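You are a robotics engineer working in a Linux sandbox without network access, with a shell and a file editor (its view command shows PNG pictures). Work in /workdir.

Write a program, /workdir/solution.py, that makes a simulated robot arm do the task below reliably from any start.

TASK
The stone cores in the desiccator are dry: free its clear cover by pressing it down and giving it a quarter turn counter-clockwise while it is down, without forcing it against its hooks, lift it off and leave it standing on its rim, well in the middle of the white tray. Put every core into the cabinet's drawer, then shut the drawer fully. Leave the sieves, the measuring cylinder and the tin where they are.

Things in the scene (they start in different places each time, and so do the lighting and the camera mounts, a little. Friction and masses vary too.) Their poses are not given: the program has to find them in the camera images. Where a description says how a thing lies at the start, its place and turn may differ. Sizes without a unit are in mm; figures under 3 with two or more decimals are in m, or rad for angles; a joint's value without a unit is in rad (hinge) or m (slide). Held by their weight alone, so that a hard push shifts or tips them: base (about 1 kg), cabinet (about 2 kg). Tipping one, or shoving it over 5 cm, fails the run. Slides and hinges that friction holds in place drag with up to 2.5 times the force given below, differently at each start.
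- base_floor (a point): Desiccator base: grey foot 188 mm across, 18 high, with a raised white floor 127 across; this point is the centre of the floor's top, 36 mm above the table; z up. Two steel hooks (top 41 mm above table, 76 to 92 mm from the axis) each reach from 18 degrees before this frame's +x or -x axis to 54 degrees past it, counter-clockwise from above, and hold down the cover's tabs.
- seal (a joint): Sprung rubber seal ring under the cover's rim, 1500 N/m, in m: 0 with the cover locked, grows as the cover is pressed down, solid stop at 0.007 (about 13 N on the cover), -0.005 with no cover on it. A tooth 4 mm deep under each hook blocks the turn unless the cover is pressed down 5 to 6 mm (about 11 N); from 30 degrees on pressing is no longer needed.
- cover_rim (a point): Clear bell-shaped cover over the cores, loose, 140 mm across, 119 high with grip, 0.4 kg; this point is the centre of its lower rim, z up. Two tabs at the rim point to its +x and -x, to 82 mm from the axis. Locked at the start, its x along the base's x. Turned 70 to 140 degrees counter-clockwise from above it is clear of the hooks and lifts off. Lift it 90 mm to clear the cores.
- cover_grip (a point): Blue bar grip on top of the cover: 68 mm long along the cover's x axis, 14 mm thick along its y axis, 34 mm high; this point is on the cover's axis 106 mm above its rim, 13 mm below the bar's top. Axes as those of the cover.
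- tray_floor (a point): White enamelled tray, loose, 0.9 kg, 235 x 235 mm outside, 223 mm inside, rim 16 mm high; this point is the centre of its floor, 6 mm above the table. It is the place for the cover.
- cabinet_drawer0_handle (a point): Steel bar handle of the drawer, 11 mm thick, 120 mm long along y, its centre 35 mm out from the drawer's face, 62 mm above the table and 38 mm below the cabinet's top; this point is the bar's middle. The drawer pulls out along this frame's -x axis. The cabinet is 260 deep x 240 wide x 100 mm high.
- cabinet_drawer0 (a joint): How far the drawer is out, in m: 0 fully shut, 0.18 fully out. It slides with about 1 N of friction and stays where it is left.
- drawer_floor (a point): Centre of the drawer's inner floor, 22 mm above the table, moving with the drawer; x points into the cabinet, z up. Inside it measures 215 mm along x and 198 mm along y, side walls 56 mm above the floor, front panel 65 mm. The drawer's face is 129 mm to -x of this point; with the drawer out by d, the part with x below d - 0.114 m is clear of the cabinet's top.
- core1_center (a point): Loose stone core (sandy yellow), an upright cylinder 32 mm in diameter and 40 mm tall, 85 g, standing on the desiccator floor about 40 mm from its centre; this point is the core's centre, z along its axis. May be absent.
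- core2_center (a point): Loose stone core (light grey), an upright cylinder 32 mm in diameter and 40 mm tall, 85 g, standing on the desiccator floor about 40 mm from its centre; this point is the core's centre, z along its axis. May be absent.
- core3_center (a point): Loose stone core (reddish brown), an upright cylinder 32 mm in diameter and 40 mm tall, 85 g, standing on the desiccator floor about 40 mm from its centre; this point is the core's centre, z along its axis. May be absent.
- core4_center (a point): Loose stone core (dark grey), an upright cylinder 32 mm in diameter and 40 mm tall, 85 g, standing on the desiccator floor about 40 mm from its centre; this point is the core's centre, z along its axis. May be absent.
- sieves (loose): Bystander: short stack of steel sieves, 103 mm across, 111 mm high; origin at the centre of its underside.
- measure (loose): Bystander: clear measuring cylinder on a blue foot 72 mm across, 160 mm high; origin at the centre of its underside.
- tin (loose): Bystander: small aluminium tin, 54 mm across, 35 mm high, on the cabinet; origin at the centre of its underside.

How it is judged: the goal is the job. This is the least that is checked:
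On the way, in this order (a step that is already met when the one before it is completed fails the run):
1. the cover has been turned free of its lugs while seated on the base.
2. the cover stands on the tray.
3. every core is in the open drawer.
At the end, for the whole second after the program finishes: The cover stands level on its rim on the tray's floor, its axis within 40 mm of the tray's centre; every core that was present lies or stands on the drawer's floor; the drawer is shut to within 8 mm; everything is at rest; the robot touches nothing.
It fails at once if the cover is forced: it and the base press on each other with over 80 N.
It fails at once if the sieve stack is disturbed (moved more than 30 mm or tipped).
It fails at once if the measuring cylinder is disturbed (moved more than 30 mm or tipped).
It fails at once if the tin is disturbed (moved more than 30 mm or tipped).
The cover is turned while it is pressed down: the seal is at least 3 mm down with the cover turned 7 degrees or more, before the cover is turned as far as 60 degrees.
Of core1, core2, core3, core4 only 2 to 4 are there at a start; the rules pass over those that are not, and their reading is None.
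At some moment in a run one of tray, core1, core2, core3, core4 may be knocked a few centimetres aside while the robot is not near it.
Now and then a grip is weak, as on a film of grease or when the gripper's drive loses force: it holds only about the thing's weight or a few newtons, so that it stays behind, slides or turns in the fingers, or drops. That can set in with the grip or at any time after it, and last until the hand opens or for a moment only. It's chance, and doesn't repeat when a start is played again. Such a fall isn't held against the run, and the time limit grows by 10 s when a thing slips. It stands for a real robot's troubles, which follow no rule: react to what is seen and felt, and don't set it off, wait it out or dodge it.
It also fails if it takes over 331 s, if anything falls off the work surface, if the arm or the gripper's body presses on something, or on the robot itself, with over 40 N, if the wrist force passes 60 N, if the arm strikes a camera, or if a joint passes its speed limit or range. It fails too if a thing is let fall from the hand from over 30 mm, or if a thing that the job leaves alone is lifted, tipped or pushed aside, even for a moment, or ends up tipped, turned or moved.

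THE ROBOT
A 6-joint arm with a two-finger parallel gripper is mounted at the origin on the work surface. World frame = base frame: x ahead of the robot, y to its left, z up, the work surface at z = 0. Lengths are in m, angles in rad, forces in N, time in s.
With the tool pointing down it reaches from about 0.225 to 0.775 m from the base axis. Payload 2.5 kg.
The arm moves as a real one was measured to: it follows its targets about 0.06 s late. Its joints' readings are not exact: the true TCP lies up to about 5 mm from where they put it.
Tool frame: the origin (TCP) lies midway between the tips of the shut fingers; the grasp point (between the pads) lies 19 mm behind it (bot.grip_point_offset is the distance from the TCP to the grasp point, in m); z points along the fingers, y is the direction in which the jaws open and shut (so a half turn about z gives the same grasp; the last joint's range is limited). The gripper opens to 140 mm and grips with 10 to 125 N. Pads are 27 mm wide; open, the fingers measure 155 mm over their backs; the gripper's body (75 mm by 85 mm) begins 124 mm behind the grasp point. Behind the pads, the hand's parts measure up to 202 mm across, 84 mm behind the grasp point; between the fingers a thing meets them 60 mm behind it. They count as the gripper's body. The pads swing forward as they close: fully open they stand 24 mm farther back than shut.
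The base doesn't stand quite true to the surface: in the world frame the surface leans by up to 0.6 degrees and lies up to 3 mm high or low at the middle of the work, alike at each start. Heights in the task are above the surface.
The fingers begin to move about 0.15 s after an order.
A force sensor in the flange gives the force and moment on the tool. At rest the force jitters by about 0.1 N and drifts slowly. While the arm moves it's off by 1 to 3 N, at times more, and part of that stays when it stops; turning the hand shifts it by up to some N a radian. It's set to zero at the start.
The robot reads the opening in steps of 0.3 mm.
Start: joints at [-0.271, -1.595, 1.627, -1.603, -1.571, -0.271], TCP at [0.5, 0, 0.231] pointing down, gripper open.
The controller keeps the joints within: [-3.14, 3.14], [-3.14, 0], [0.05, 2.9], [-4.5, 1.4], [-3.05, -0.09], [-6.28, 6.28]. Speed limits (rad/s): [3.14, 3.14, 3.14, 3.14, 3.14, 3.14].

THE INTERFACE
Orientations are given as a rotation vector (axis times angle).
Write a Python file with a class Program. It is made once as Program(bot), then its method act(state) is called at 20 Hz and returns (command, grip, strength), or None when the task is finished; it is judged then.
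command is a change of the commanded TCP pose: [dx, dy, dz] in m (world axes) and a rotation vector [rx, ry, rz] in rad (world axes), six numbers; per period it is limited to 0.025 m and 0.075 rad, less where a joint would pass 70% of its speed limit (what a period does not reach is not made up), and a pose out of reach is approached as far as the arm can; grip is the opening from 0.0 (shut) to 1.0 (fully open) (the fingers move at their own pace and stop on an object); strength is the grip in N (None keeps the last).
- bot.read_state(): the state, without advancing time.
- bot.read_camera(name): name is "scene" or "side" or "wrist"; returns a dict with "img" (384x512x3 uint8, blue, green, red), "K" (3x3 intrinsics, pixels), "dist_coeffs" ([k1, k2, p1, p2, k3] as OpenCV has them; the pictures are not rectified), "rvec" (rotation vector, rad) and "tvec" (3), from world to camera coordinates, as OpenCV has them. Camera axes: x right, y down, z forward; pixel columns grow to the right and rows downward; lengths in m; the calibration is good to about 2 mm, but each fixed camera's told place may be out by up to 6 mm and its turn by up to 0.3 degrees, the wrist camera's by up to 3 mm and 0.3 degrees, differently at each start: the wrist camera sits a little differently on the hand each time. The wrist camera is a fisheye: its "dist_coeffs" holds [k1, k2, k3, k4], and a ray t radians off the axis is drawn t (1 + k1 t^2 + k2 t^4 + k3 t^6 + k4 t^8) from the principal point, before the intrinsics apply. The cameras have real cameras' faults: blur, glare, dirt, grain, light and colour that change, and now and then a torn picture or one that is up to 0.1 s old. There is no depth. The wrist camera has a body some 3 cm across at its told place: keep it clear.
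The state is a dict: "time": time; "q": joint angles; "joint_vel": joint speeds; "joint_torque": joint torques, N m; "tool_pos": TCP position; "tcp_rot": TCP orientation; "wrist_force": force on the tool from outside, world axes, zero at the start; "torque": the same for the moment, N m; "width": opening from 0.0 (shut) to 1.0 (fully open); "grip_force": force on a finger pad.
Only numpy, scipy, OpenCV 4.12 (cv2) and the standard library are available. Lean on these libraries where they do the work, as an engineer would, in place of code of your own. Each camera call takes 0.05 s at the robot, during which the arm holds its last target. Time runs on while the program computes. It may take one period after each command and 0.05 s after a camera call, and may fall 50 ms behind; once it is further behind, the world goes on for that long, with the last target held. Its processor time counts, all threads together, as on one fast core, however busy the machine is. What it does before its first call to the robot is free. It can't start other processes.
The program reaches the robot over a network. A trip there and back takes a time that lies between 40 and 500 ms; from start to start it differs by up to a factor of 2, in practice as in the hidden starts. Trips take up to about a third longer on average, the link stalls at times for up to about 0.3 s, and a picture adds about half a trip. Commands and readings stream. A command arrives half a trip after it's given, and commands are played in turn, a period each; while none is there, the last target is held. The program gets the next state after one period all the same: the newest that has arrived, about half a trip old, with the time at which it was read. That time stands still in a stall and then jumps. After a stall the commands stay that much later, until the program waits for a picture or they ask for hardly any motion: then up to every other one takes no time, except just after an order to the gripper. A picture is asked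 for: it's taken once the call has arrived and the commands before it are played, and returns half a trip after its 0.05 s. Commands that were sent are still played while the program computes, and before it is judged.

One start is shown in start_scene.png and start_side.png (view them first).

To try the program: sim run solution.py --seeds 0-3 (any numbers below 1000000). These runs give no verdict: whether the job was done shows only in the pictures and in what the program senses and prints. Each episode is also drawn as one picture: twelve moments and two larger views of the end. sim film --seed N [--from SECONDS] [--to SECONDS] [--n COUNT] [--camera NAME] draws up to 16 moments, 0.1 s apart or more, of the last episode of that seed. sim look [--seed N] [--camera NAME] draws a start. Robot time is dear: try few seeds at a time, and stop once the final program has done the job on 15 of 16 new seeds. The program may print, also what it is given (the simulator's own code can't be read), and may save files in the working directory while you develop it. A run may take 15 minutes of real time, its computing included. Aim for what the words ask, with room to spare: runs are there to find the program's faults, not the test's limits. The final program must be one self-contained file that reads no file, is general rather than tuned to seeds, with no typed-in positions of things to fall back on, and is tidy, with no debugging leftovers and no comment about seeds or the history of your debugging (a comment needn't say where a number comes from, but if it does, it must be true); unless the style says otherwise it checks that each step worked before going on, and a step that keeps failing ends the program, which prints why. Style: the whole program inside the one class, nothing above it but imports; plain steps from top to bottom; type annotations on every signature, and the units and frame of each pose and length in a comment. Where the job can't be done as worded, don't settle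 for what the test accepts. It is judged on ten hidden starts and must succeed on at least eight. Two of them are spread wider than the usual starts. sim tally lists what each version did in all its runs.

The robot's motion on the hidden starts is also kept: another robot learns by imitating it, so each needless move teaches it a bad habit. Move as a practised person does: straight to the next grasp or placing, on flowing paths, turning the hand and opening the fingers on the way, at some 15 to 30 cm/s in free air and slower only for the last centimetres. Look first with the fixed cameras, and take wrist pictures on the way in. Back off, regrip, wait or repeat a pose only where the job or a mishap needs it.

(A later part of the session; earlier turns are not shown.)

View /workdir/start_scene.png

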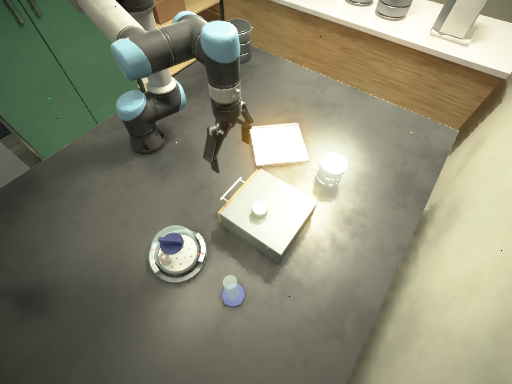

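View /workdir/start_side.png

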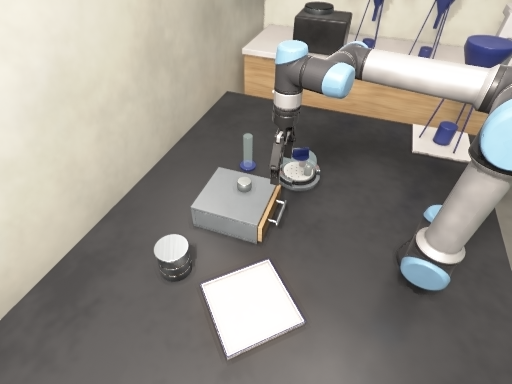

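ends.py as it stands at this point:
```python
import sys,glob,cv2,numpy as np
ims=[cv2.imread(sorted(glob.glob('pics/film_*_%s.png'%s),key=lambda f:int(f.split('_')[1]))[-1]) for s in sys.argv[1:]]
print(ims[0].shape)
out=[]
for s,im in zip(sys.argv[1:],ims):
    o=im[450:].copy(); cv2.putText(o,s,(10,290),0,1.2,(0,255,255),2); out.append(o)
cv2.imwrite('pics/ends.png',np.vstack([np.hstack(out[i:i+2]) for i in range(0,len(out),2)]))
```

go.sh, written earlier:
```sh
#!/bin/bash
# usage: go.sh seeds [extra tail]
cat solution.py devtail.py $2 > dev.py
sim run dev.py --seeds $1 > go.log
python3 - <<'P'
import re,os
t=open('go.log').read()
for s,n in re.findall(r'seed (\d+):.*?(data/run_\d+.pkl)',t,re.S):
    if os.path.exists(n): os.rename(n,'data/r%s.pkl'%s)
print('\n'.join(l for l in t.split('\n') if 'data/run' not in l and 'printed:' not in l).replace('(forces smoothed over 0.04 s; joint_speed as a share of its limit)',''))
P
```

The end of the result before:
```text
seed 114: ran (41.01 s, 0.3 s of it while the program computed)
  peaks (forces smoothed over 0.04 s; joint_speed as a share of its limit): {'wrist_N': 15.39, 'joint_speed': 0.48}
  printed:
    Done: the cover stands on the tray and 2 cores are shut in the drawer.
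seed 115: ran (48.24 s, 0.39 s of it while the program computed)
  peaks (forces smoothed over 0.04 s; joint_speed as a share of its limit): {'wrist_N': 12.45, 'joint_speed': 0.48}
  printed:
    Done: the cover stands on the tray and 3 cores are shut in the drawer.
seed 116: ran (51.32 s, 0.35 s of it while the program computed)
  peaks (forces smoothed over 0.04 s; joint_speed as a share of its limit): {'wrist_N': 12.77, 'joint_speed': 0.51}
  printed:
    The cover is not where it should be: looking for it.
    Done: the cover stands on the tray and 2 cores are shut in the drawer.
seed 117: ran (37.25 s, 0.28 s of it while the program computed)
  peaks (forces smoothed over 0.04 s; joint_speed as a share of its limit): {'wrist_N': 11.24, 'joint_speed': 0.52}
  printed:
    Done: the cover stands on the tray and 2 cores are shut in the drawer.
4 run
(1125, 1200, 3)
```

```bash
cd /workdir && python3 rep.py 110 t 8.0 11.0 2>&1 | head -90
```

View /workdir/pics/ends.png

```text
EV 0.7 out 4.6 | 2.5 turn -0 | 4.8 turn 22 | 7.0 turn 52 | 8.5 turn 92 | 11.5 turn 91 | 15.8 ah -1.0 ds 3.0 | 19.5 ah -0.5 ds -1.0 | 21.3 ontray True 0.0 | 28.3 cores u71,u62 | 31.8 cores  | 31.8 ah 0.5 | 35.9 cores u76 | 39.4 cores u59 | 39.4 ah -0.5 | 41.3 strays (0.45 -0.16)2.8 | 46.4 out 0.4 | 46.8 ontray True 2.8
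touch [(0.1,)]
scores survey:0.44 survey:0.84 survey:0.53 survey:0.52 survey:0.56 survey:0.78 see_handle:0.40 see_handle:0.39 see_handle:0.80 grip_cover:0.63 grip_cover:0.56 see_turn:0.24 look_at_turn:0.44 see_turn:0.32 look_at_turn:0.42 see_turn:0.35 look_at_turn:0.43 see_turn:0.39 relocate_cover:0.31 relocate_cover:0.40 relocate_cover:0.50 relocate_cover:0.52 relocate_cover:0.55 relocate_cover:0.44 relocate_cover:0.41 relocate_cover:0.36 relocate_cover:0.46 relocate_cover:0.45 relocate_cover:0.44 grip_cover:0.75 grip_cover:0.64 see_turn:0.42 ahead:0.50 see_tray:0.60 ahead:0.51 see_tray:0.56 see_cover_on_tray:0.55 look_at_cores:0.82 ahead:0.60 look_at_cores:0.82 ahead:0.65 see_handle:0.76 see_handle:0.60 see_handle:0.91 see_tray:0.80 see_cover_on_tray:0.70
 0.00  30 cover_to_tray/grip_cover/move                              [ 432.  -277.   175.5]   39 Fz -0.9..3.8 lat 1.5 w 55.1
 2.15   2 cover_to_tray/grip_cover/look/hold                         [ 432.  -277.   175.5]   39 Fz -0.6..0.1 lat 1.2 w 55.1
 2.25  17 cover_to_tray/grip_cover/unlock/move                       [ 423.  -279.5  111.5]   46 Fz -1.7..0.9 lat 0.9 w 55.1
 3.33  13 cover_to_tray/grip_cover/unlock/press                      [ 423.  -279.5  102.7]   46 Fz -0.3..9.7 lat 5.6 w 55.1
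 3.98   9 cover_to_tray/grip_cover/unlock/flick                      [ 423.  -279.5  104.7]   67 Fz 8.0..12.1 lat 14.0 w 28.2
 4.43   2 cover_to_tray/grip_cover/unlock/look_at_turn/look/hold     [ 423.  -279.5  104.7]   67 Fz 12.4..13.3 lat 4.9 w 12.1
 4.53   4 cover_to_tray/grip_cover/unlock/hold                       [ 423.  -279.5  104.7]   67 Fz 10.8..11.1 lat 0.9 w 12.1
 4.96  26 cover_to_tray/grip_cover/unlock/move                       [ 424.5 -276.   102.7]  112 Fz -0.6..11.0 lat 9.5 w 55.1
 6.26   9 cover_to_tray/grip_cover/unlock/flick                      [ 424.5 -276.   104.7]  133 Fz 9.8..11.4 lat 6.2 w 28.2
 6.72   2 cover_to_tray/grip_cover/unlock/look_at_turn/look/hold     [ 424.5 -276.   104.7]  133 Fz 8.5..10.2 lat 2.8 w 12.1
 6.81   1 cover_to_tray/grip_cover/unlock                            [ 424.5 -276.   109.3]  133 Fz 10.7..10.7 lat 1.3 w 12.1
 7.09  22 cover_to_tray/grip_cover/unlock/move                       [ 425.  -274.2  109.3]  177 Fz 3.5..10.8 lat 4.6 w 12.1
 8.20   2 cover_to_tray/grip_cover/unlock/look_at_turn/look/hold     [ 425.  -274.2  109.3]  177 Fz 4.8..5.3 lat 3.8 w 12.1
 8.29  15 cover_to_tray/carry_cover/move                             [ 425.7 -252.7  207.3]  174 Fz -6.5..5.2 lat 5.6 w 0.0
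 9.28   3 cover_to_tray/carry_cover/relocate_cover/hold              [ 425.7 -252.7  207.3]  174 Fz 1.0..1.8 lat 1.3 w 0.0
 9.43   9 cover_to_tray/carry_cover/relocate_cover/move              [ 425.7 -252.7  207.3]  174 Fz -0.5..0.9 lat 1.3 w 55.1
 9.88   2 cover_to_tray/carry_cover/relocate_cover/look/hold         [ 425.7 -252.7  207.3]  174 Fz -0.4..-0.2 lat 1.3 w 55.1
 9.97  11 cover_to_tray/grip_cover/move                              [ 433.1 -273.   186. ]  174 Fz -0.3..1.5 lat 1.5 w 55.1
11.18   2 cover_to_tray/grip_cover/look/hold                         [ 433.1 -273.   186. ]  174 Fz -0.7..-0.2 lat 1.7 w 55.1
11.28  17 cover_to_tray/grip_cover/move                              [ 422.1 -274.   126. ]  176 Fz -0.3..1.2 lat 1.5 w 55.1
12.36  51 cover_to_tray/grip_cover/feel                              [ 422.1 -274.   108.2]  176 Fz -0.8..3.4 lat 1.3 w 55.1
14.91   1 cover_to_tray/grip_cover                                   [ 422.1 -274.   111.2]  176 Fz 4.0..4.0 lat 0.6 w 55.1
14.97   3 cover_to_tray/grip_cover/close/hold                        [ 422.1 -274.   111.2]  176 Fz 3.0..4.8 lat 0.9 w 55.1
15.11   8 cover_to_tray/grip_cover/close                             [ 422.1 -274.   111.2]  176 Fz 0.0..2.8 lat 3.4 w 13.2
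15.52   2 cover_to_tray/grip_cover/look/hold                         [ 422.1 -274.   111.2]  176 Fz 2.5..2.5 lat 1.6 w 13.2
15.61  66 cover_to_tray/carry_cover/move                             [620. 360. 153.]   85 Fz -5.8..2.5 lat 3.0 w 13.2
19.13   2 cover_to_tray/carry_cover/look/hold                        [620. 360. 153.]   85 Fz -4.2..-3.7 lat 0.8 w 13.2
19.24  16 cover_to_tray/carry_cover/move                             [618.  364.   98.5]   85 Fz -4.2..-1.6 lat 1.0 w 13.2
20.27  14 cover_to_tray/carry_cover/feel                             [618.  364.   94.8]   85 Fz -4.1..1.3 lat 1.7 w 13.2
20.98   1 cover_to_tray/carry_cover/hold                             [618.  364.   94.8]   85 Fz 3.4..3.4 lat 2.6 w 13.2
21.02   2 cover_to_tray/carry_cover/look/hold                        [618.  364.   94.8]   85 Fz 5.9..8.0 lat 4.0 w 13.2
21.12  49 open_drawer/move                                           [588.8  16.8  48.8]   85 Fz -2.4..3.0 lat 2.5 w 35.9
23.80   3 open_drawer/close/hold                                     [588.8  16.8  48.8]   85 Fz -0.5..0.2 lat 0.9 w 35.9
23.94   6 open_drawer/close                                          [588.8  16.8  48.8]   85 Fz -0.2..3.4 lat 3.1 w 9.9
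24.24  26 open_drawer/move                                           [441.1  30.3  48.4]   85 Fz -2.9..1.2 lat 5.1 w 9.9
25.54   5 open_drawer/hold                                           [441.1  30.3  48.4]   85 Fz -2.4..-0.8 lat 4.2 w 9.9
25.79  40 cores_to_drawer/look_at_cores/move                         [ 333.5 -265.8  150. ]   -5 Fz -2.0..3.3 lat 3.8 w 55.1
27.57   2 cores_to_drawer/look_at_cores/look/hold                    [ 333.5 -265.8  150. ]   -5 Fz -1.2..-0.3 lat 0.3 w 55.1
27.89  21 cores_to_drawer/grip_core/move                             [ 386.8 -245.3   44.6]   -5 Fz -0.6..1.8 lat 0.8 w 55.1
29.43   3 cores_to_drawer/grip_core/close/hold                       [ 386.8 -245.3   44.6]   -5 Fz -0.9..-0.3 lat 0.1 w 55.1
29.58   6 cores_to_drawer/grip_core/close                            [ 386.8 -245.3   44.6]   -5 Fz 0.2..1.7 lat 0.8 w 31.2
29.88  32 cores_to_drawer/store_core/move                            [533.9 -58.5 135. ]   -5 Fz -3.3..2.0 lat 1.1 w 31.2
31.48   2 cores_to_drawer/store_core/look/hold                       [533.9 -58.5 135. ]   -5 Fz -0.2..0.0 lat 1.0 w 31.2
31.59  27 cores_to_drawer/store_core                                 [607.1  50.2  34.9]   -5 Fz -2.5..-0.1 lat 1.3 w 31.2
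33.23   3 cores_to_drawer/store_core/hold                            [607.1  50.2  34.9]   -5 Fz -1.0..-0.3 lat 0.2 w 31.2
33.38  44 cores_to_drawer/look_at_cores/move                         [ 398.3 -298.2  130. ]   -5 Fz -2.5..1.9 lat 1.0 w 55.1
35.58   2 cores_to_drawer/look_at_cores/look/hold                    [ 398.3 -298.2  130. ]   -5 Fz 0.4..0.6 lat 0.9 w 55.1
35.68  20 cores_to_drawer/grip_core/move                             [ 448.1 -301.5   44.5]   -5 Fz -2.0..1.1 lat 1.0 w 55.1
36.98   3 cores_to_drawer/grip_core/close/hold                       [ 448.1 -301.5   44.5]   -5 Fz -0.8..-0.5 lat 0.2 w 55.1
37.13   6 cores_to_drawer/grip_core/close                            [ 448.1 -301.5   44.5]   -5 Fz -0.2..1.0 lat 0.7 w 31.2
37.42  33 cores_to_drawer/store_core/move                            [533.9 -58.5 135. ]   -5 Fz -3.2..0.9 lat 1.3 w 31.2
39.08   2 cores_to_drawer/store_core/look/hold                       [533.9 -58.5 135. ]   -5 Fz -0.7..-0.6 lat 1.2 w 31.2
39.18  26 cores_to_drawer/store_core                                 [559.3  54.6  34.8]   -5 Fz -2.0..0.9 lat 1.1 w 31.2
40.70   3 cores_to_drawer/store_core/hold                            [559.3  54.6  34.8]   -5 Fz -1.3..-0.5 lat 0.3 w 31.2
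40.85  54 shut_drawer/move                                           [574.5  18.1  50.4]   -5 Fz -2.6..6.8 lat 14.2 w 55.1
44.00  25 shut_drawer/feel                                           [579.1  17.6  50.4]   -5 Fz 1.2..3.4 lat 7.5 w 55.1
45.27  15 shut_drawer/look_at_drawer/move                            [546.2  20.7 130. ]   -5 Fz -2.3..7.9 lat 15.1 w 55.1
46.01   2 shut_drawer/look_at_drawer/look/hold                       [546.2  20.7 130. ]   -5 Fz 1.2..1.3 lat 0.3 w 55.1
46.11   1                                                            [546.2  20.7 130. ]   -5 Fz 1.0..1.0 lat 0.2 w 55.1
grip_cover/unlock/move 8.00 [ 425.  -274.2  109.3] 176 [ 425.3 -274.7  109.7] [-3.9  8.   5.7] [ 0.4 -8.1 -3.2] 12.1 60.9
grip_cover/unlock/move 8.04 [ 425.  -274.2  109.3] 177 [ 425.4 -274.6  109.7] [-3.3  6.9  4.7] [ 0.9 -8.2 -3.1] 12.1 60.9
grip_cover/unlock/move 8.08 [ 425.  -274.2  109.3] 177 [ 425.4 -274.5  109.7] [-3.3  6.9  6. ] [ 1.4 -8.3 -3.1] 12.1 60.9
grip_cover/unlock/move 8.14 [ 425.  -274.2  109.3] 177 [ 425.4 -274.4  109.7] [-2.   6.6  5.1] [ 1.9 -8.3 -3.3] 12.1 60.9
look_at_turn/look/hold 8.20 [ 425.  -274.2  109.3] 177 [ 425.4 -274.4  109.7] [-3.1  7.3  5.3] [ 2.1 -8.6 -3.3] 12.1 60.9
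look_at_turn/look/hold 8.25 [ 425.  -274.2  109.3] 177 [ 425.5 -274.3  109.7] [-4.3  6.6  4.8] [ 2.2 -8.7 -3.2] 12.1 61.0
_tray/carry_cover/move 8.29 [ 425.  -274.2  109.5] 177 [ 425.4 -274.3  109.7] [-3.8  6.5  5.2] [ 2.3 -8.7 -3.3] 12.1 61.0
_tray/carry_cover/move 8.57 [ 425.  -274.2  110.7] 177 [ 425.4 -274.3  109.7] [-4.2  6.6  4.8] [ 2.1 -9.  -3.5] 12.1 61.1
_tray/carry_cover/move 8.62 [ 425.  -274.2  113.7] 177 [ 425.4 -274.3  109.7] [-4.5  6.8  4.3] [ 2.  -8.9 -3.6] 12.1 61.1
_tray/carry_cover/move 8.68 [ 425.  -274.2  119.1] 177 [ 425.4 -274.3  109.7] [-4.3  6.8  4.3] [ 1.9 -9.  -3.1] 12.1 61.1
_tray/carry_cover/move 8.73 [ 425.  -274.2  127.2] 177 [ 425.4 -274.2  109.9] [-4.2  5.9  3.4] [  0.9 -10.1  -2.7] 12.1 60.5
_tray/carry_cover/move 8.78 [ 425.  -274.2  137.7] 177 [ 425.4 -274.2  110.4] [-3.3  6.8  2. ] [ -0.5 -11.2  -1.9] 12.1 59.5
_tray/carry_cover/move 8.82 [ 425.  -274.2  150. ] 177 [ 425.3 -274.1  112.2] [-3.5  7.2 -1.5] [ -1.8 -13.   -0.3] 12.1 57.8
_tray/carry_cover/move 8.88 [ 425.  -274.   163.1] 177 [ 425.  -273.9  115.7] [-5.   5.4 -6.5] [-2.9 -2.4  0.2] 12.1 56.9
_tray/carry_cover/move 8.93 [ 425.  -273.2  175.7] 177 [ 424.7 -273.8  121.8] [-5.2  5.3 -3.9] [-1.8 -1.6  0.6] 13.4 16.2
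_tray/carry_cover/move 8.98 [ 425.1 -271.   186.8] 176 [ 424.7 -273.8  132.5] [-6.4  7.1 -3.1] [ 1.4 -1.8  0.3] 13.4 9.9
_tray/carry_cover/move 9.03 [ 425.2 -266.6  195.5] 176 [ 424.8 -273.8  142. ] [-5.5  7.  -2. ] [ 1.  -1.8  0.3] 13.4 8.2
_tray/carry_cover/move 9.08 [ 425.4 -261.   200.2] 175 [ 424.9 -273.9  156.9] [-6.8  4.8 -0.6] [-2.5 -1.9  0.4] 2.7 0.0
_tray/carry_cover/move 9.13 [ 425.5 -256.9  203.8] 174 [ 425.1 -273.6  169.8] [-6.2  5.7  1.8] [-3.5 -2.   0.7] 0.0 0.0
_tray/carry_cover/move 9.18 [ 425.6 -254.1  206.1] 174 [ 425.2 -272.4  179.8] [-6.   5.3  0.8] [-3.6 -1.9  0.5] 0.0 0.0
_tray/carry_cover/move 9.22 [ 425.7 -252.7  207.3] 174 [ 425.3 -269.5  190. ] [-6.3  6.1  2.3] [-3.2 -1.8  0.7] 0.0 0.0
er/relocate_cover/hold 9.28 [ 425.7 -252.7  207.3] 174 [ 425.6 -264.   198.2] [-6.5  6.8  1.1] [-1.9 -2.3  0.7] 0.0 0.0
er/relocate_cover/hold 9.33 [ 425.7 -252.7  207.3] 174 [ 425.7 -259.2  202.4] [-6.6  5.4  1. ] [-0.6 -1.9  0.7] 0.0 0.0
er/relocate_cover/hold 9.38 [ 425.7 -252.7  207.3] 174 [ 425.7 -256.1  204.9] [-6.1  6.4  1.8] [-0.9 -1.8  0.6] 0.0 0.0
er/relocate_cover/move 9.43 [ 425.7 -252.7  207.3] 174 [ 425.8 -253.5  207. ] [-5.7  7.7  0.9] [-0.8 -2.1  0.6] 0.0 0.0
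er/relocate_cover/move 9.48 [ 425.7 -252.7  207.3] 174 [ 425.8 -252.8  207.5] [-6.   6.7 -0.5] [-1.6 -2.   0.7] 0.0 0.0
er/relocate_cover/move 9.53 [ 425.7 -252.7  207.3] 174 [ 425.8 -252.6  207.5] [-5.9  6.8 -0.4] [-2.2 -1.9  0.7] 0.0 0.0
er/relocate_cover/move 9.58 [ 425.7 -252.7  207.3] 174 [ 425.7 -252.6  207.4] [-5.8  6.5 -0.3] [-2.3 -2.   0.6] 6.0 0.0
```

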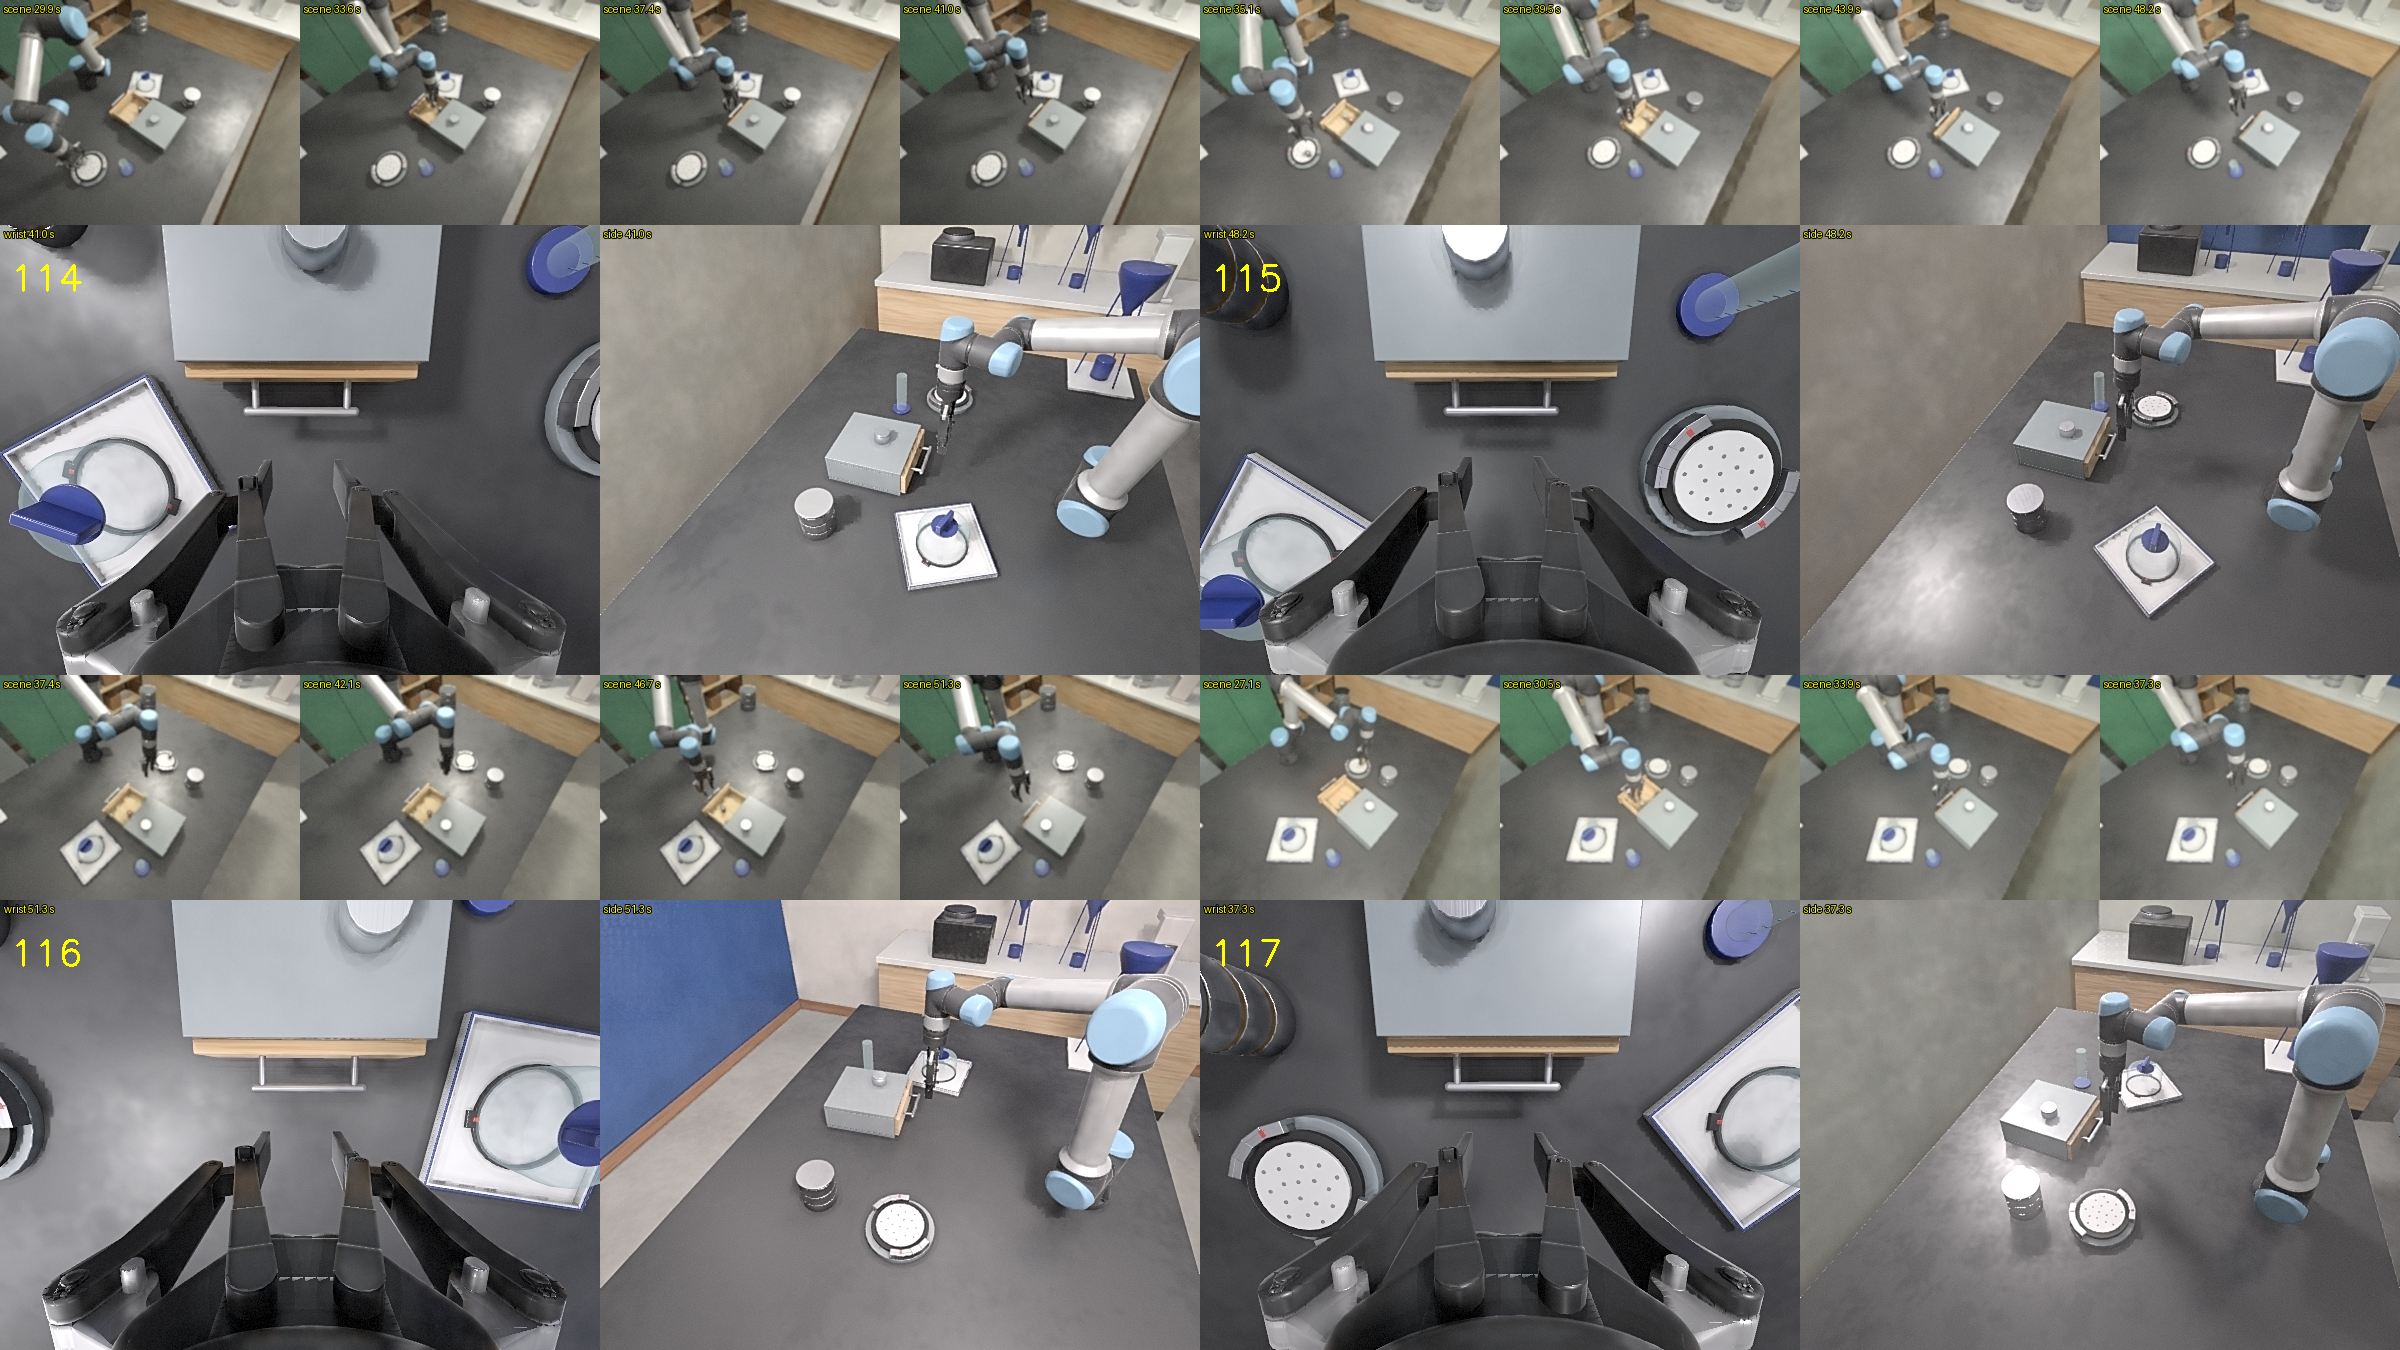

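```bash
cd /workdir && cat rep.py | head -40; for s in 110 3 7 11 30 40 41 42 43 44 45 46 47 48 49 50; do echo -n "$s: "; python3 rep.py $s t 0 30 2>&1 | grep '^_tray/carry_cover/move' | head -22 | awk '{printf "%s ", $NF}'; echo; done
```

```text
import sys,pickle,numpy as np,cv2,itertools
from util import proj
np.set_printoptions(precision=1,suppress=True,linewidth=220)
d=pickle.load(open('data/r%s.pkl'%sys.argv[1],'rb')); mode=sys.argv[2] if len(sys.argv)>2 else ''
print('EV',' | '.join('%.1f %s'%e for e in d['ev'])); print('touch',[tuple((t*1e3).round(1).tolist()) for t in d['touches']])
print('scores',' '.join('%s:%.2f'%(f[1][1:],f[4]) for f in d['finds'] if f[1]!='core'))
if 't' in mode:
  for tag,g in itertools.groupby(d['log'],lambda r:r[0]):
    g=list(g); F=np.array([r[3]['wrist_force'] for r in g]); M=np.array([r[3]['torque'] for r in g])
    print('%5.2f %3d %-58s'%(g[0][3]['time'],len(g),tag),g[-1][1][:3]*1e3,'%4.0f Fz %.1f..%.1f lat %.1f w %.1f'%(np.degrees(g[-1][1][3]),F[:,2].min(),F[:,2].max(),np.hypot(M[:,0],M[:,1]).max()/.235,g[-1][3]['width']*140))
if len(sys.argv)>4:
  for tag,t,g,s in d['log']:
    if float(sys.argv[3])<=s['time']<=float(sys.argv[4]): print(tag[-22:],'%.2f'%s['time'],t[:3]*1e3,'%.0f'%np.degrees(t[3]),s['tool_pos']*1e3,s['wrist_force'],s['torque']*10,'%.1f %.1f'%(s['width']*140,s['grip_force']))
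ims=[]
for k,(n,who,v,pose,st) in enumerate(d['pics']):
    im=v['img'].copy()
    for kk,name,model,p,sc in d['finds']:
        if kk!=k: continue
        c,s=np.cos(p[3]),np.sin(p[3])
        for z,cue,o in model:
            for u in proj(v,np.c_[o[:,:2]@np.array([[c,s],[-s,c]])+p[:2],np.full(len(o),z+p[2])]):
                if np.abs(u).max()<2000: cv2.circle(im,tuple(int(round(t)) for t in u),1,(0,255,0) if name=='core' else (0,0,255),-1)
    cv2.putText(im,'%d %.1f %s'%(k,st['time'],who),(3,375),0,.5,(0,255,255)); ims.append(im)
while len(ims)%4: ims.append(ims[0]*0)
cv2.imwrite('pics/z.png',np.vstack([np.hstack(ims[i:i+4]) for i in range(0,len(ims),4)]))
110: 61.0 61.1 61.1 61.1 60.5 59.5 57.8 56.9 16.2 9.9 8.2 0.0 0.0 0.0 0.0 23.2 23.2 23.2 23.2 23.1 23.0 22.7 
3: 59.6 59.7 59.7 59.7 59.7 58.9 58.8 58.6 58.1 58.0 57.9 58.0 58.0 58.0 57.9 57.9 57.9 57.9 57.9 57.9 57.9 57.9 
7: 58.6 58.7 58.7 58.7 58.7 58.3 58.1 57.3 57.1 56.8 56.8 56.8 56.8 56.8 56.9 56.9 56.9 56.9 56.8 56.8 56.8 56.8 
11: 59.7 60.0 60.0 60.0 60.0 59.9 59.1 57.4 57.0 57.2 57.0 57.0 57.0 57.0 57.0 57.0 57.0 57.0 57.0 57.0 57.0 57.0 
30: 19.5 19.6 19.6 19.6 20.6 20.6 19.2 19.2 19.7 20.5 20.5 20.5 20.5 20.6 20.5 20.5 20.5 20.5 20.5 20.5 20.5 20.5 
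40: 59.8 59.8 59.8 59.7 59.6 59.6 59.1 59.0 58.5 58.5 58.5 58.5 58.5 58.6 58.6 58.6 58.6 58.6 58.6 58.6 58.6 58.6 
41: 60.4 60.4 60.4 60.4 60.3 59.4 58.6 57.8 31.2 19.8 15.5 0.0 0.0 0.0 0.0 0.0 20.0 20.0 20.0 20.0 19.9 19.8 
42: 61.1 31.2 31.2 33.4 33.1 32.0 30.2 29.9 29.9 29.8 29.9 29.9 30.0 30.0 30.0 30.0 30.0 30.0 29.9 29.9 29.9 29.9 
43: 61.0 61.0 61.0 61.0 60.6 59.9 58.9 58.6 58.6 58.6 58.6 58.6 58.6 58.7 58.7 58.7 58.7 58.6 58.6 58.5 58.5 58.5 
44: 59.2 59.2 59.2 59.2 59.3 59.2 58.1 57.1 57.0 57.1 57.1 57.1 57.1 57.1 57.1 57.2 57.2 57.1 57.1 57.1 57.0 57.0 
45: 59.6 59.8 59.8 59.8 59.8 59.1 57.4 56.3 56.2 56.4 56.4 56.4 56.5 56.5 56.5 56.5 56.5 56.5 56.4 56.4 56.4 56.4 
46: 60.4 60.6 60.6 60.6 60.6 60.2 59.7 59.0 58.6 58.5 58.5 58.5 58.5 58.5 58.5 58.5 58.5 58.5 58.5 58.5 58.5 58.5 
47: 59.9 60.0 60.0 60.0 59.7 59.6 59.5 59.3 58.8 58.6 58.6 58.6 58.7 58.7 58.7 58.7 58.8 58.8 58.9 58.8 58.7 58.7 
48: 60.1 60.2 60.2 60.2 60.2 60.2 59.6 58.4 57.7 57.4 57.4 57.4 57.4 57.4 57.5 57.5 57.5 57.4 57.3 57.3 57.3 57.3 
49: 60.0 60.0 60.0 60.0 60.0 59.0 58.7 58.0 57.8 57.8 57.8 57.9 57.9 57.9 57.9 57.9 57.9 57.9 57.8 57.8 57.8 57.8 
50: 60.1 60.2 60.2 60.2 59.5 59.1 59.1 59.1 57.6 57.6 57.5 57.5 57.5 57.5 57.5 57.6 57.6 57.6 57.6 57.6 57.5 57.5
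```

```bash
cd /workdir && sim run solution.py --seeds 118-121 2>&1 | grep -v drawn; python3 ends.py 118 119 120 121
```

View /workdir/pics/ends.png

```text
seed 118: ran (55.19 s, 0.47 s of it while the program computed)
  peaks (forces smoothed over 0.04 s; joint_speed as a share of its limit): {'wrist_N': 11.41, 'joint_speed': 0.47}
  printed:
    A core slipped from the fingers: looking for it.
    Done: the cover stands on the tray and 3 cores are shut in the drawer.
seed 119: ran (39.74 s, 0.28 s of it while the program computed)
  peaks (forces smoothed over 0.04 s; joint_speed as a share of its limit): {'wrist_N': 15.71, 'joint_speed': 0.53}
  printed:
    Done: the cover stands on the tray and 2 cores are shut in the drawer.
seed 120: ran (70.29 s, 1.19 s of it while the program computed)
  peaks (forces smoothed over 0.04 s; joint_speed as a share of its limit): {'wrist_N': 18.07, 'joint_speed': 0.51}
  printed:
    Looking for a stray core.
    Looking for a stray core.
    Looking for a stray core.
    Looking for a stray core.
    Looking for a stray core.
    Looking for a stray core.
    Looking for a stray core.
    Looking for a stray core.
    Looking for a stray core.
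    Looking for a stray core.
    Looking for a stray core.
    Looking for a stray core.
    Looking for a stray core.
    Looking for a stray core.
    Looking for a stray core.
    Looking for a stray core.
    Stopped: a core is lost, or has rolled out of reach
seed 121: ran (50.34 s, 0.4 s of it while the program computed)
  peaks (forces smoothed over 0.04 s; joint_speed as a share of its limit): {'wrist_N': 10.94, 'joint_speed': 0.58}
  printed:
    Done: the cover stands on the tray and 3 cores are shut in the drawer.
4 run
(1125, 1200, 3)
```

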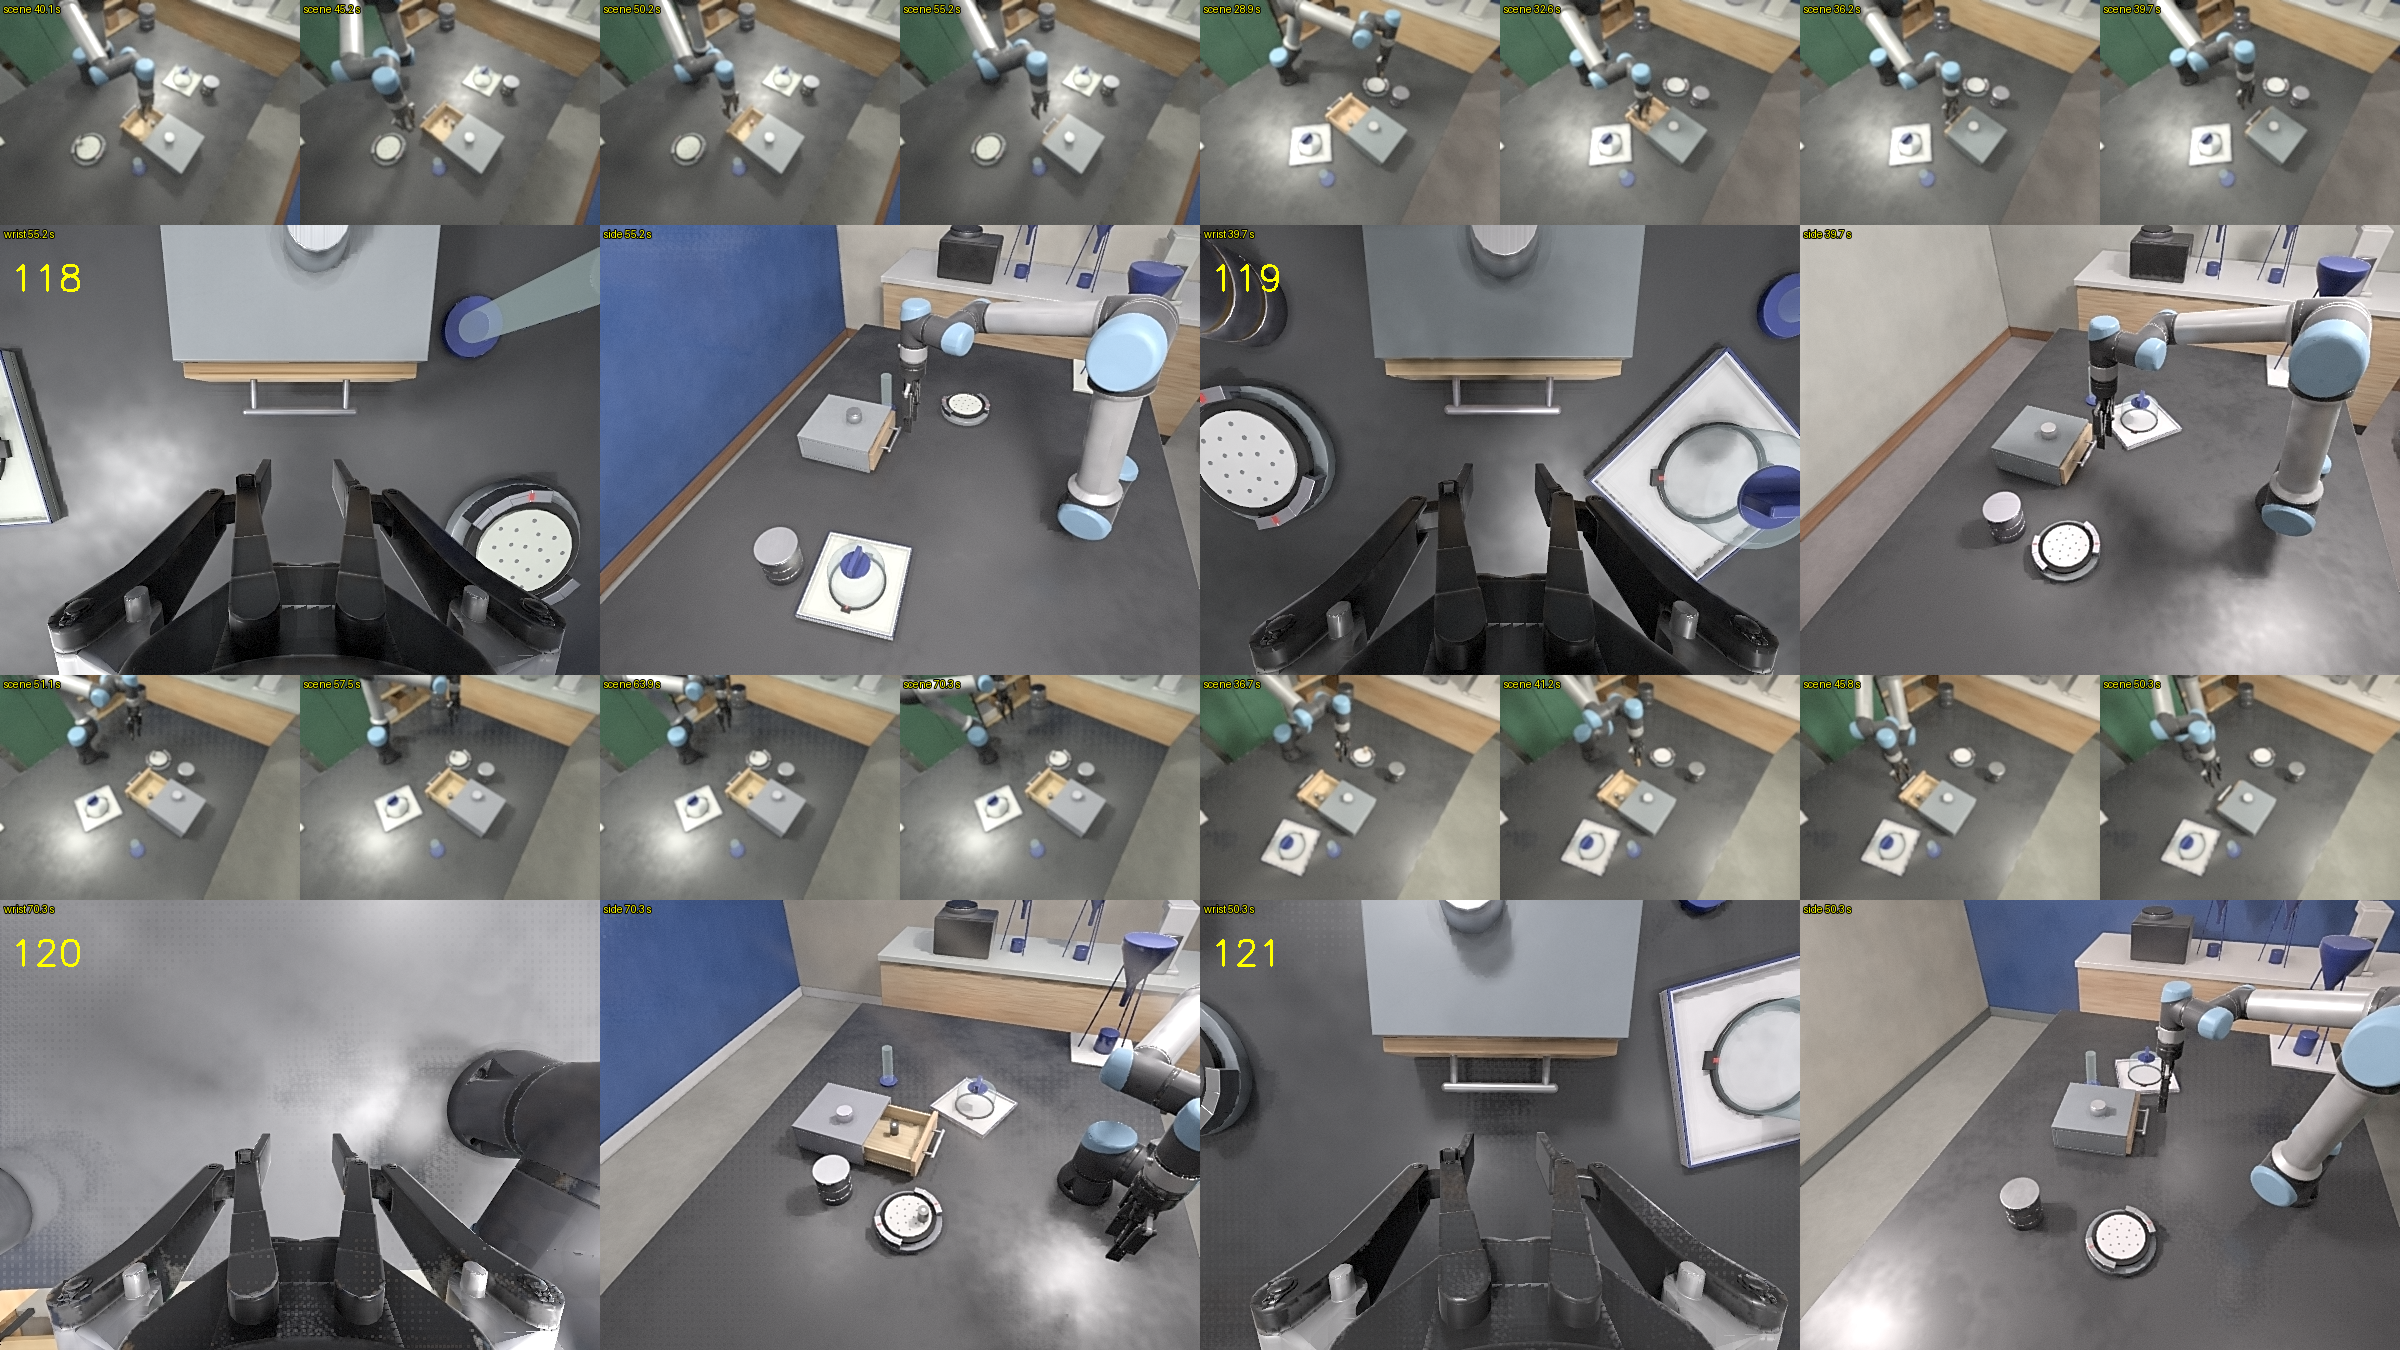

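```bash
cd /workdir && sim film --seed 120 --from 22 --to 42 --n 16 --camera side | tail -2; ./go.sh 120 | tail -30; python3 rep.py 120 t | head -120
```

```text
picture: /workdir/pics/part_2_120.png
seed 120: ran (60.23 s, 1.15 s of it while the program computed)
  peaks : {'wrist_N': 19.0, 'joint_speed': 0.51}
    Looking for a stray core.
    Looking for a stray core.
    Looking for a stray core.
    Looking for a stray core.
    Looking for a stray core.
    Looking for a stray core.
    Looking for a stray core.
    Looking for a stray core.
    Looking for a stray core.
    Looking for a stray core.
    Looking for a stray core.
    Looking for a stray core.
    Looking for a stray core.
    Stopped: a core is lost, or has rolled out of reach
seed 120 drawn, picture: /workdir/pics/film_162_120.png
1 run

EV 0.8 out 5.7 | 2.6 turn -4 | 5.1 turn 40 | 6.7 turn 92 | 10.0 ah -2.6 ds -2.9 | 12.0 ontray True 2.8 | 19.0 cores u69 | 22.7 cores  | 22.7 ah -2.5 | 24.7 strays  | 27.2 cores  | 27.9 strays (0.54 0.18)2.8,(0.81 0.23)2.4 | 29.8 cores u53 | 30.4 strays  | 32.8 cores  | 33.4 strays  | 34.8 cores  | 35.4 strays (0.31 0.53)2.6,(0.81 0.23)2.2 | 36.8 cores  | 37.3 strays (0.54 0.18)3.4,(0.55 0.36)2.4,(0.61 0.17)2.3 | 39.7 cores  | 40.3 strays (0.09 0.20)3.2,(0.54 0.18)2.7 | 42.3 cores  | 42.9 strays (0.54 0.18)3.1,(0.55 0.36)2.2,(0.81 0.23)2.2 | 44.6 cores  | 45.2 strays (0.81 0.23)2.2 | 47.1 cores  | 47.7 strays (0.54 0.18)3.3,(0.61 0.17)2.3,(0.81 0.23)2.2 | 49.8 cores  | 50.4 strays (0.09 0.20)3.1,(0.09 0.35)3.1,(0.54 0.18)3.4 | 53.2 cores  | 53.8 strays (0.54 0.18)3.7,(0.55 0.36)2.5,(0.61 0.17)2.4 | 55.9 cores  | 56.5 strays (0.09 0.20)2.6,(0.09 0.28)3.4,(0.54 0.18)3.1,(0.81 0.23)2.3 | 58.3 cores  | 58.8 strays (0.54 0.18)3.6,(0.55 0.36)2.5,(0.61 0.17)2.4
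touch [(0.2,)]
scores survey:0.55 survey:0.91 survey:0.62 survey:0.64 survey:0.64 survey:0.87 see_handle:0.38 see_handle:0.37 see_handle:0.73 grip_cover:0.69 grip_cover:0.56 see_turn:0.32 look_at_turn:0.49 see_turn:0.42 look_at_turn:0.56 see_turn:0.27 see_tray:0.45 ahead:0.48 see_tray:0.44 see_cover_on_tray:0.53 look_at_cores:0.55 ahead:0.43 look_at_cores:0.56
 0.00  30 cover_to_tray/grip_cover/move                              [470.  283.5 179.3]   51 Fz -1.9..2.2 lat 0.9 w 55.1
 2.28   2 cover_to_tray/grip_cover/look/hold                         [470.  283.5 179.3]   51 Fz -1.1..1.1 lat 0.8 w 55.1
 2.38  16 cover_to_tray/grip_cover/unlock/move                       [470.  283.  115.3]   56 Fz -1.1..1.8 lat 0.6 w 55.1
 3.45  15 cover_to_tray/grip_cover/unlock/press                      [470.  283.  106.5]   56 Fz -0.8..7.8 lat 3.0 w 55.1
 4.20   9 cover_to_tray/grip_cover/unlock/flick                      [470.  283.  108.5]   78 Fz 7.8..10.0 lat 10.9 w 39.7
 4.65   2 cover_to_tray/grip_cover/unlock/look_at_turn/look/hold     [470.  283.  108.5]   78 Fz 10.7..10.8 lat 2.5 w 15.6
 4.75   1 cover_to_tray/grip_cover/unlock                            [470.  283.  113.2]   78 Fz 10.8..10.8 lat 2.0 w 12.1
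 5.11  25 cover_to_tray/grip_cover/unlock/move                       [467.3 283.1 113.2]  134 Fz 3.2..10.4 lat 4.1 w 12.1
 6.36   2 cover_to_tray/grip_cover/unlock/look_at_turn/look/hold     [467.3 283.1 113.2]  134 Fz 3.1..3.9 lat 2.8 w 12.1
 6.45  57 cover_to_tray/carry_cover/move                             [ 380. -258.  153.]   87 Fz -8.4..4.8 lat 2.4 w 12.1
 9.57   2 cover_to_tray/carry_cover/look/hold                        [ 380. -258.  153.]   87 Fz -4.4..-4.4 lat 1.9 w 12.1
 9.68  16 cover_to_tray/carry_cover/move                             [ 374.  -258.    93.6]   87 Fz -5.9..-2.2 lat 0.9 w 12.1
10.77  17 cover_to_tray/carry_cover/feel                             [ 374.  -258.    89.7]   87 Fz -4.5..1.1 lat 1.2 w 12.1
11.62   1 cover_to_tray/carry_cover/hold                             [ 374.  -258.    89.7]   87 Fz 9.7..9.7 lat 5.1 w 12.1
11.66   2 cover_to_tray/carry_cover/look/hold                        [ 374.  -258.    89.7]   87 Fz 13.3..19.7 lat 9.0 w 12.1
11.77  50 open_drawer/move                                           [597.5  14.1  48.9]   87 Fz -1.9..9.7 lat 3.8 w 35.9
14.53   3 open_drawer/close/hold                                     [597.5  14.1  48.9]   87 Fz -0.6..0.2 lat 0.1 w 35.9
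14.68   8 open_drawer/close                                          [597.5  14.1  48.9]   87 Fz -0.7..0.2 lat 0.2 w 9.9
15.08  26 open_drawer/move                                           [450.4  21.8  48.5]   87 Fz -3.7..0.2 lat 4.6 w 9.9
16.38   5 open_drawer/hold                                           [450.4  21.8  48.5]   87 Fz -2.9..-0.7 lat 2.3 w 9.9
16.63  40 cores_to_drawer/look_at_cores/move                         [378.4 284.9 150. ]   -3 Fz -2.7..2.4 lat 2.4 w 55.1
18.59   2 cores_to_drawer/look_at_cores/look/hold                    [378.4 284.9 150. ]   -3 Fz -0.1..1.1 lat 0.6 w 55.1
18.73  26 cores_to_drawer/grip_core/move                             [514.5 277.6  48.5]   -3 Fz -1.0..1.7 lat 0.9 w 55.1
20.39   3 cores_to_drawer/grip_core/close/hold                       [514.5 277.6  48.5]   -3 Fz -0.5..0.5 lat 0.1 w 55.1
20.55   7 cores_to_drawer/grip_core/close                            [514.5 277.6  48.5]   -3 Fz 0.4..1.8 lat 0.6 w 31.2
20.88  28 cores_to_drawer/store_core/move                            [554.9  96.4 135. ]   -3 Fz -3.9..2.1 lat 1.3 w 31.2
22.29   2 cores_to_drawer/store_core/look/hold                       [554.9  96.4 135. ]   -3 Fz -1.0..0.1 lat 1.3 w 31.2
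22.40  27 cores_to_drawer/store_core                                 [611.8 -21.7  34.5]   -3 Fz -2.6..1.4 lat 1.3 w 31.2
24.02   3 cores_to_drawer/store_core/hold                            [611.8 -21.7  34.5]   -3 Fz -1.4..-0.8 lat 0.1 w 31.2
24.17  43 cores_to_drawer/look_at_cores/move                         [380.4 284.9 150. ]   -3 Fz -3.6..2.9 lat 0.8 w 55.1
26.85   2 cores_to_drawer/look_at_cores/look/hold                    [380.4 284.9 150. ]   -3 Fz -0.6..0.7 lat 0.9 w 55.1
26.95  30 cores_to_drawer/look_at_cores/move                         [495.8  19.4 150. ]   -3 Fz -2.3..1.1 lat 1.0 w 55.1
29.42   2 cores_to_drawer/look_at_cores/look/hold                    [495.8  19.4 150. ]   -3 Fz -0.8..0.0 lat 0.9 w 55.1
29.52  39 cores_to_drawer/look_at_cores/move                         [521.8 426.3 150. ]   -3 Fz -2.2..2.9 lat 3.5 w 55.1
32.33   2 cores_to_drawer/look_at_cores/look/hold                    [521.8 426.3 150. ]   -3 Fz -1.0..0.2 lat 0.9 w 55.1
32.42  20 cores_to_drawer/look_at_cores/move                         [380.4 484.9 150. ]   -3 Fz -1.4..2.0 lat 1.0 w 55.1
34.43   2 cores_to_drawer/look_at_cores/look/hold                    [380.4 484.9 150. ]   -3 Fz -0.5..0.8 lat 0.9 w 55.1
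34.53  21 cores_to_drawer/look_at_cores/move                         [220.1 536.7 150. ]   -3 Fz -2.5..1.4 lat 0.9 w 55.1
36.43   2 cores_to_drawer/look_at_cores/look/hold                    [220.1 536.7 150. ]   -3 Fz -0.1..0.5 lat 1.0 w 55.1
36.54  40 cores_to_drawer/look_at_cores/move                         [452.1 180.7 150. ]   -3 Fz -2.1..2.1 lat 1.1 w 55.1
39.32   2 cores_to_drawer/look_at_cores/look/hold                    [452.1 180.7 150. ]   -3 Fz 0.5..0.9 lat 0.9 w 55.1
39.42  33 cores_to_drawer/look_at_cores/move                         [239.  426.3 150. ]   -3 Fz -1.0..1.8 lat 0.9 w 55.1
41.95   2 cores_to_drawer/look_at_cores/look/hold                    [239.  426.3 150. ]   -3 Fz 0.4..0.7 lat 0.8 w 55.1
42.05  26 cores_to_drawer/look_at_cores/move                         [464.1 364.7 150. ]   -3 Fz -1.8..2.4 lat 1.0 w 55.1
44.23   2 cores_to_drawer/look_at_cores/look/hold                    [464.1 364.7 150. ]   -3 Fz -0.5..-0.2 lat 1.1 w 55.1
44.33  30 cores_to_drawer/look_at_cores/move                         [180.4 284.9 150. ]   -3 Fz -1.5..2.3 lat 0.9 w 55.1
46.70   2 cores_to_drawer/look_at_cores/look/hold                    [180.4 284.9 150. ]   -3 Fz -0.8..-0.6 lat 0.7 w 55.1
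46.80  35 cores_to_drawer/look_at_cores/move                         [520.1 172.7 150. ]   -3 Fz -2.0..2.2 lat 0.9 w 55.1
49.41   2 cores_to_drawer/look_at_cores/look/hold                    [520.1 172.7 150. ]   -3 Fz -0.2..1.4 lat 1.0 w 55.1
49.51  49 cores_to_drawer/look_at_cores/move                         [  0.1 356.7 150. ]   -3 Fz -1.2..3.4 lat 3.6 w 55.1
52.84   2 cores_to_drawer/look_at_cores/look/hold                    [  0.1 356.7 150. ]   -3 Fz 0.2..0.6 lat 1.0 w 55.1
52.94  32 cores_to_drawer/look_at_cores/move                         [239.  143.4 150. ]   -3 Fz -1.2..2.1 lat 3.5 w 55.1
55.38   2 cores_to_drawer/look_at_cores/look/hold                    [239.  143.4 150. ]   -3 Fz -0.3..-0.2 lat 0.6 w 55.1
55.50  29 cores_to_drawer/look_at_cores/move                         [  0.1 288.7 150. ]   -3 Fz -1.3..2.1 lat 1.0 w 55.1
57.92   2 cores_to_drawer/look_at_cores/look/hold                    [  0.1 288.7 150. ]   -3 Fz 0.2..1.0 lat 0.8 w 55.1
58.02   1                                                            [  0.1 288.7 150. ]   -3 Fz 1.2..1.2 lat 0.6 w 55.1
```

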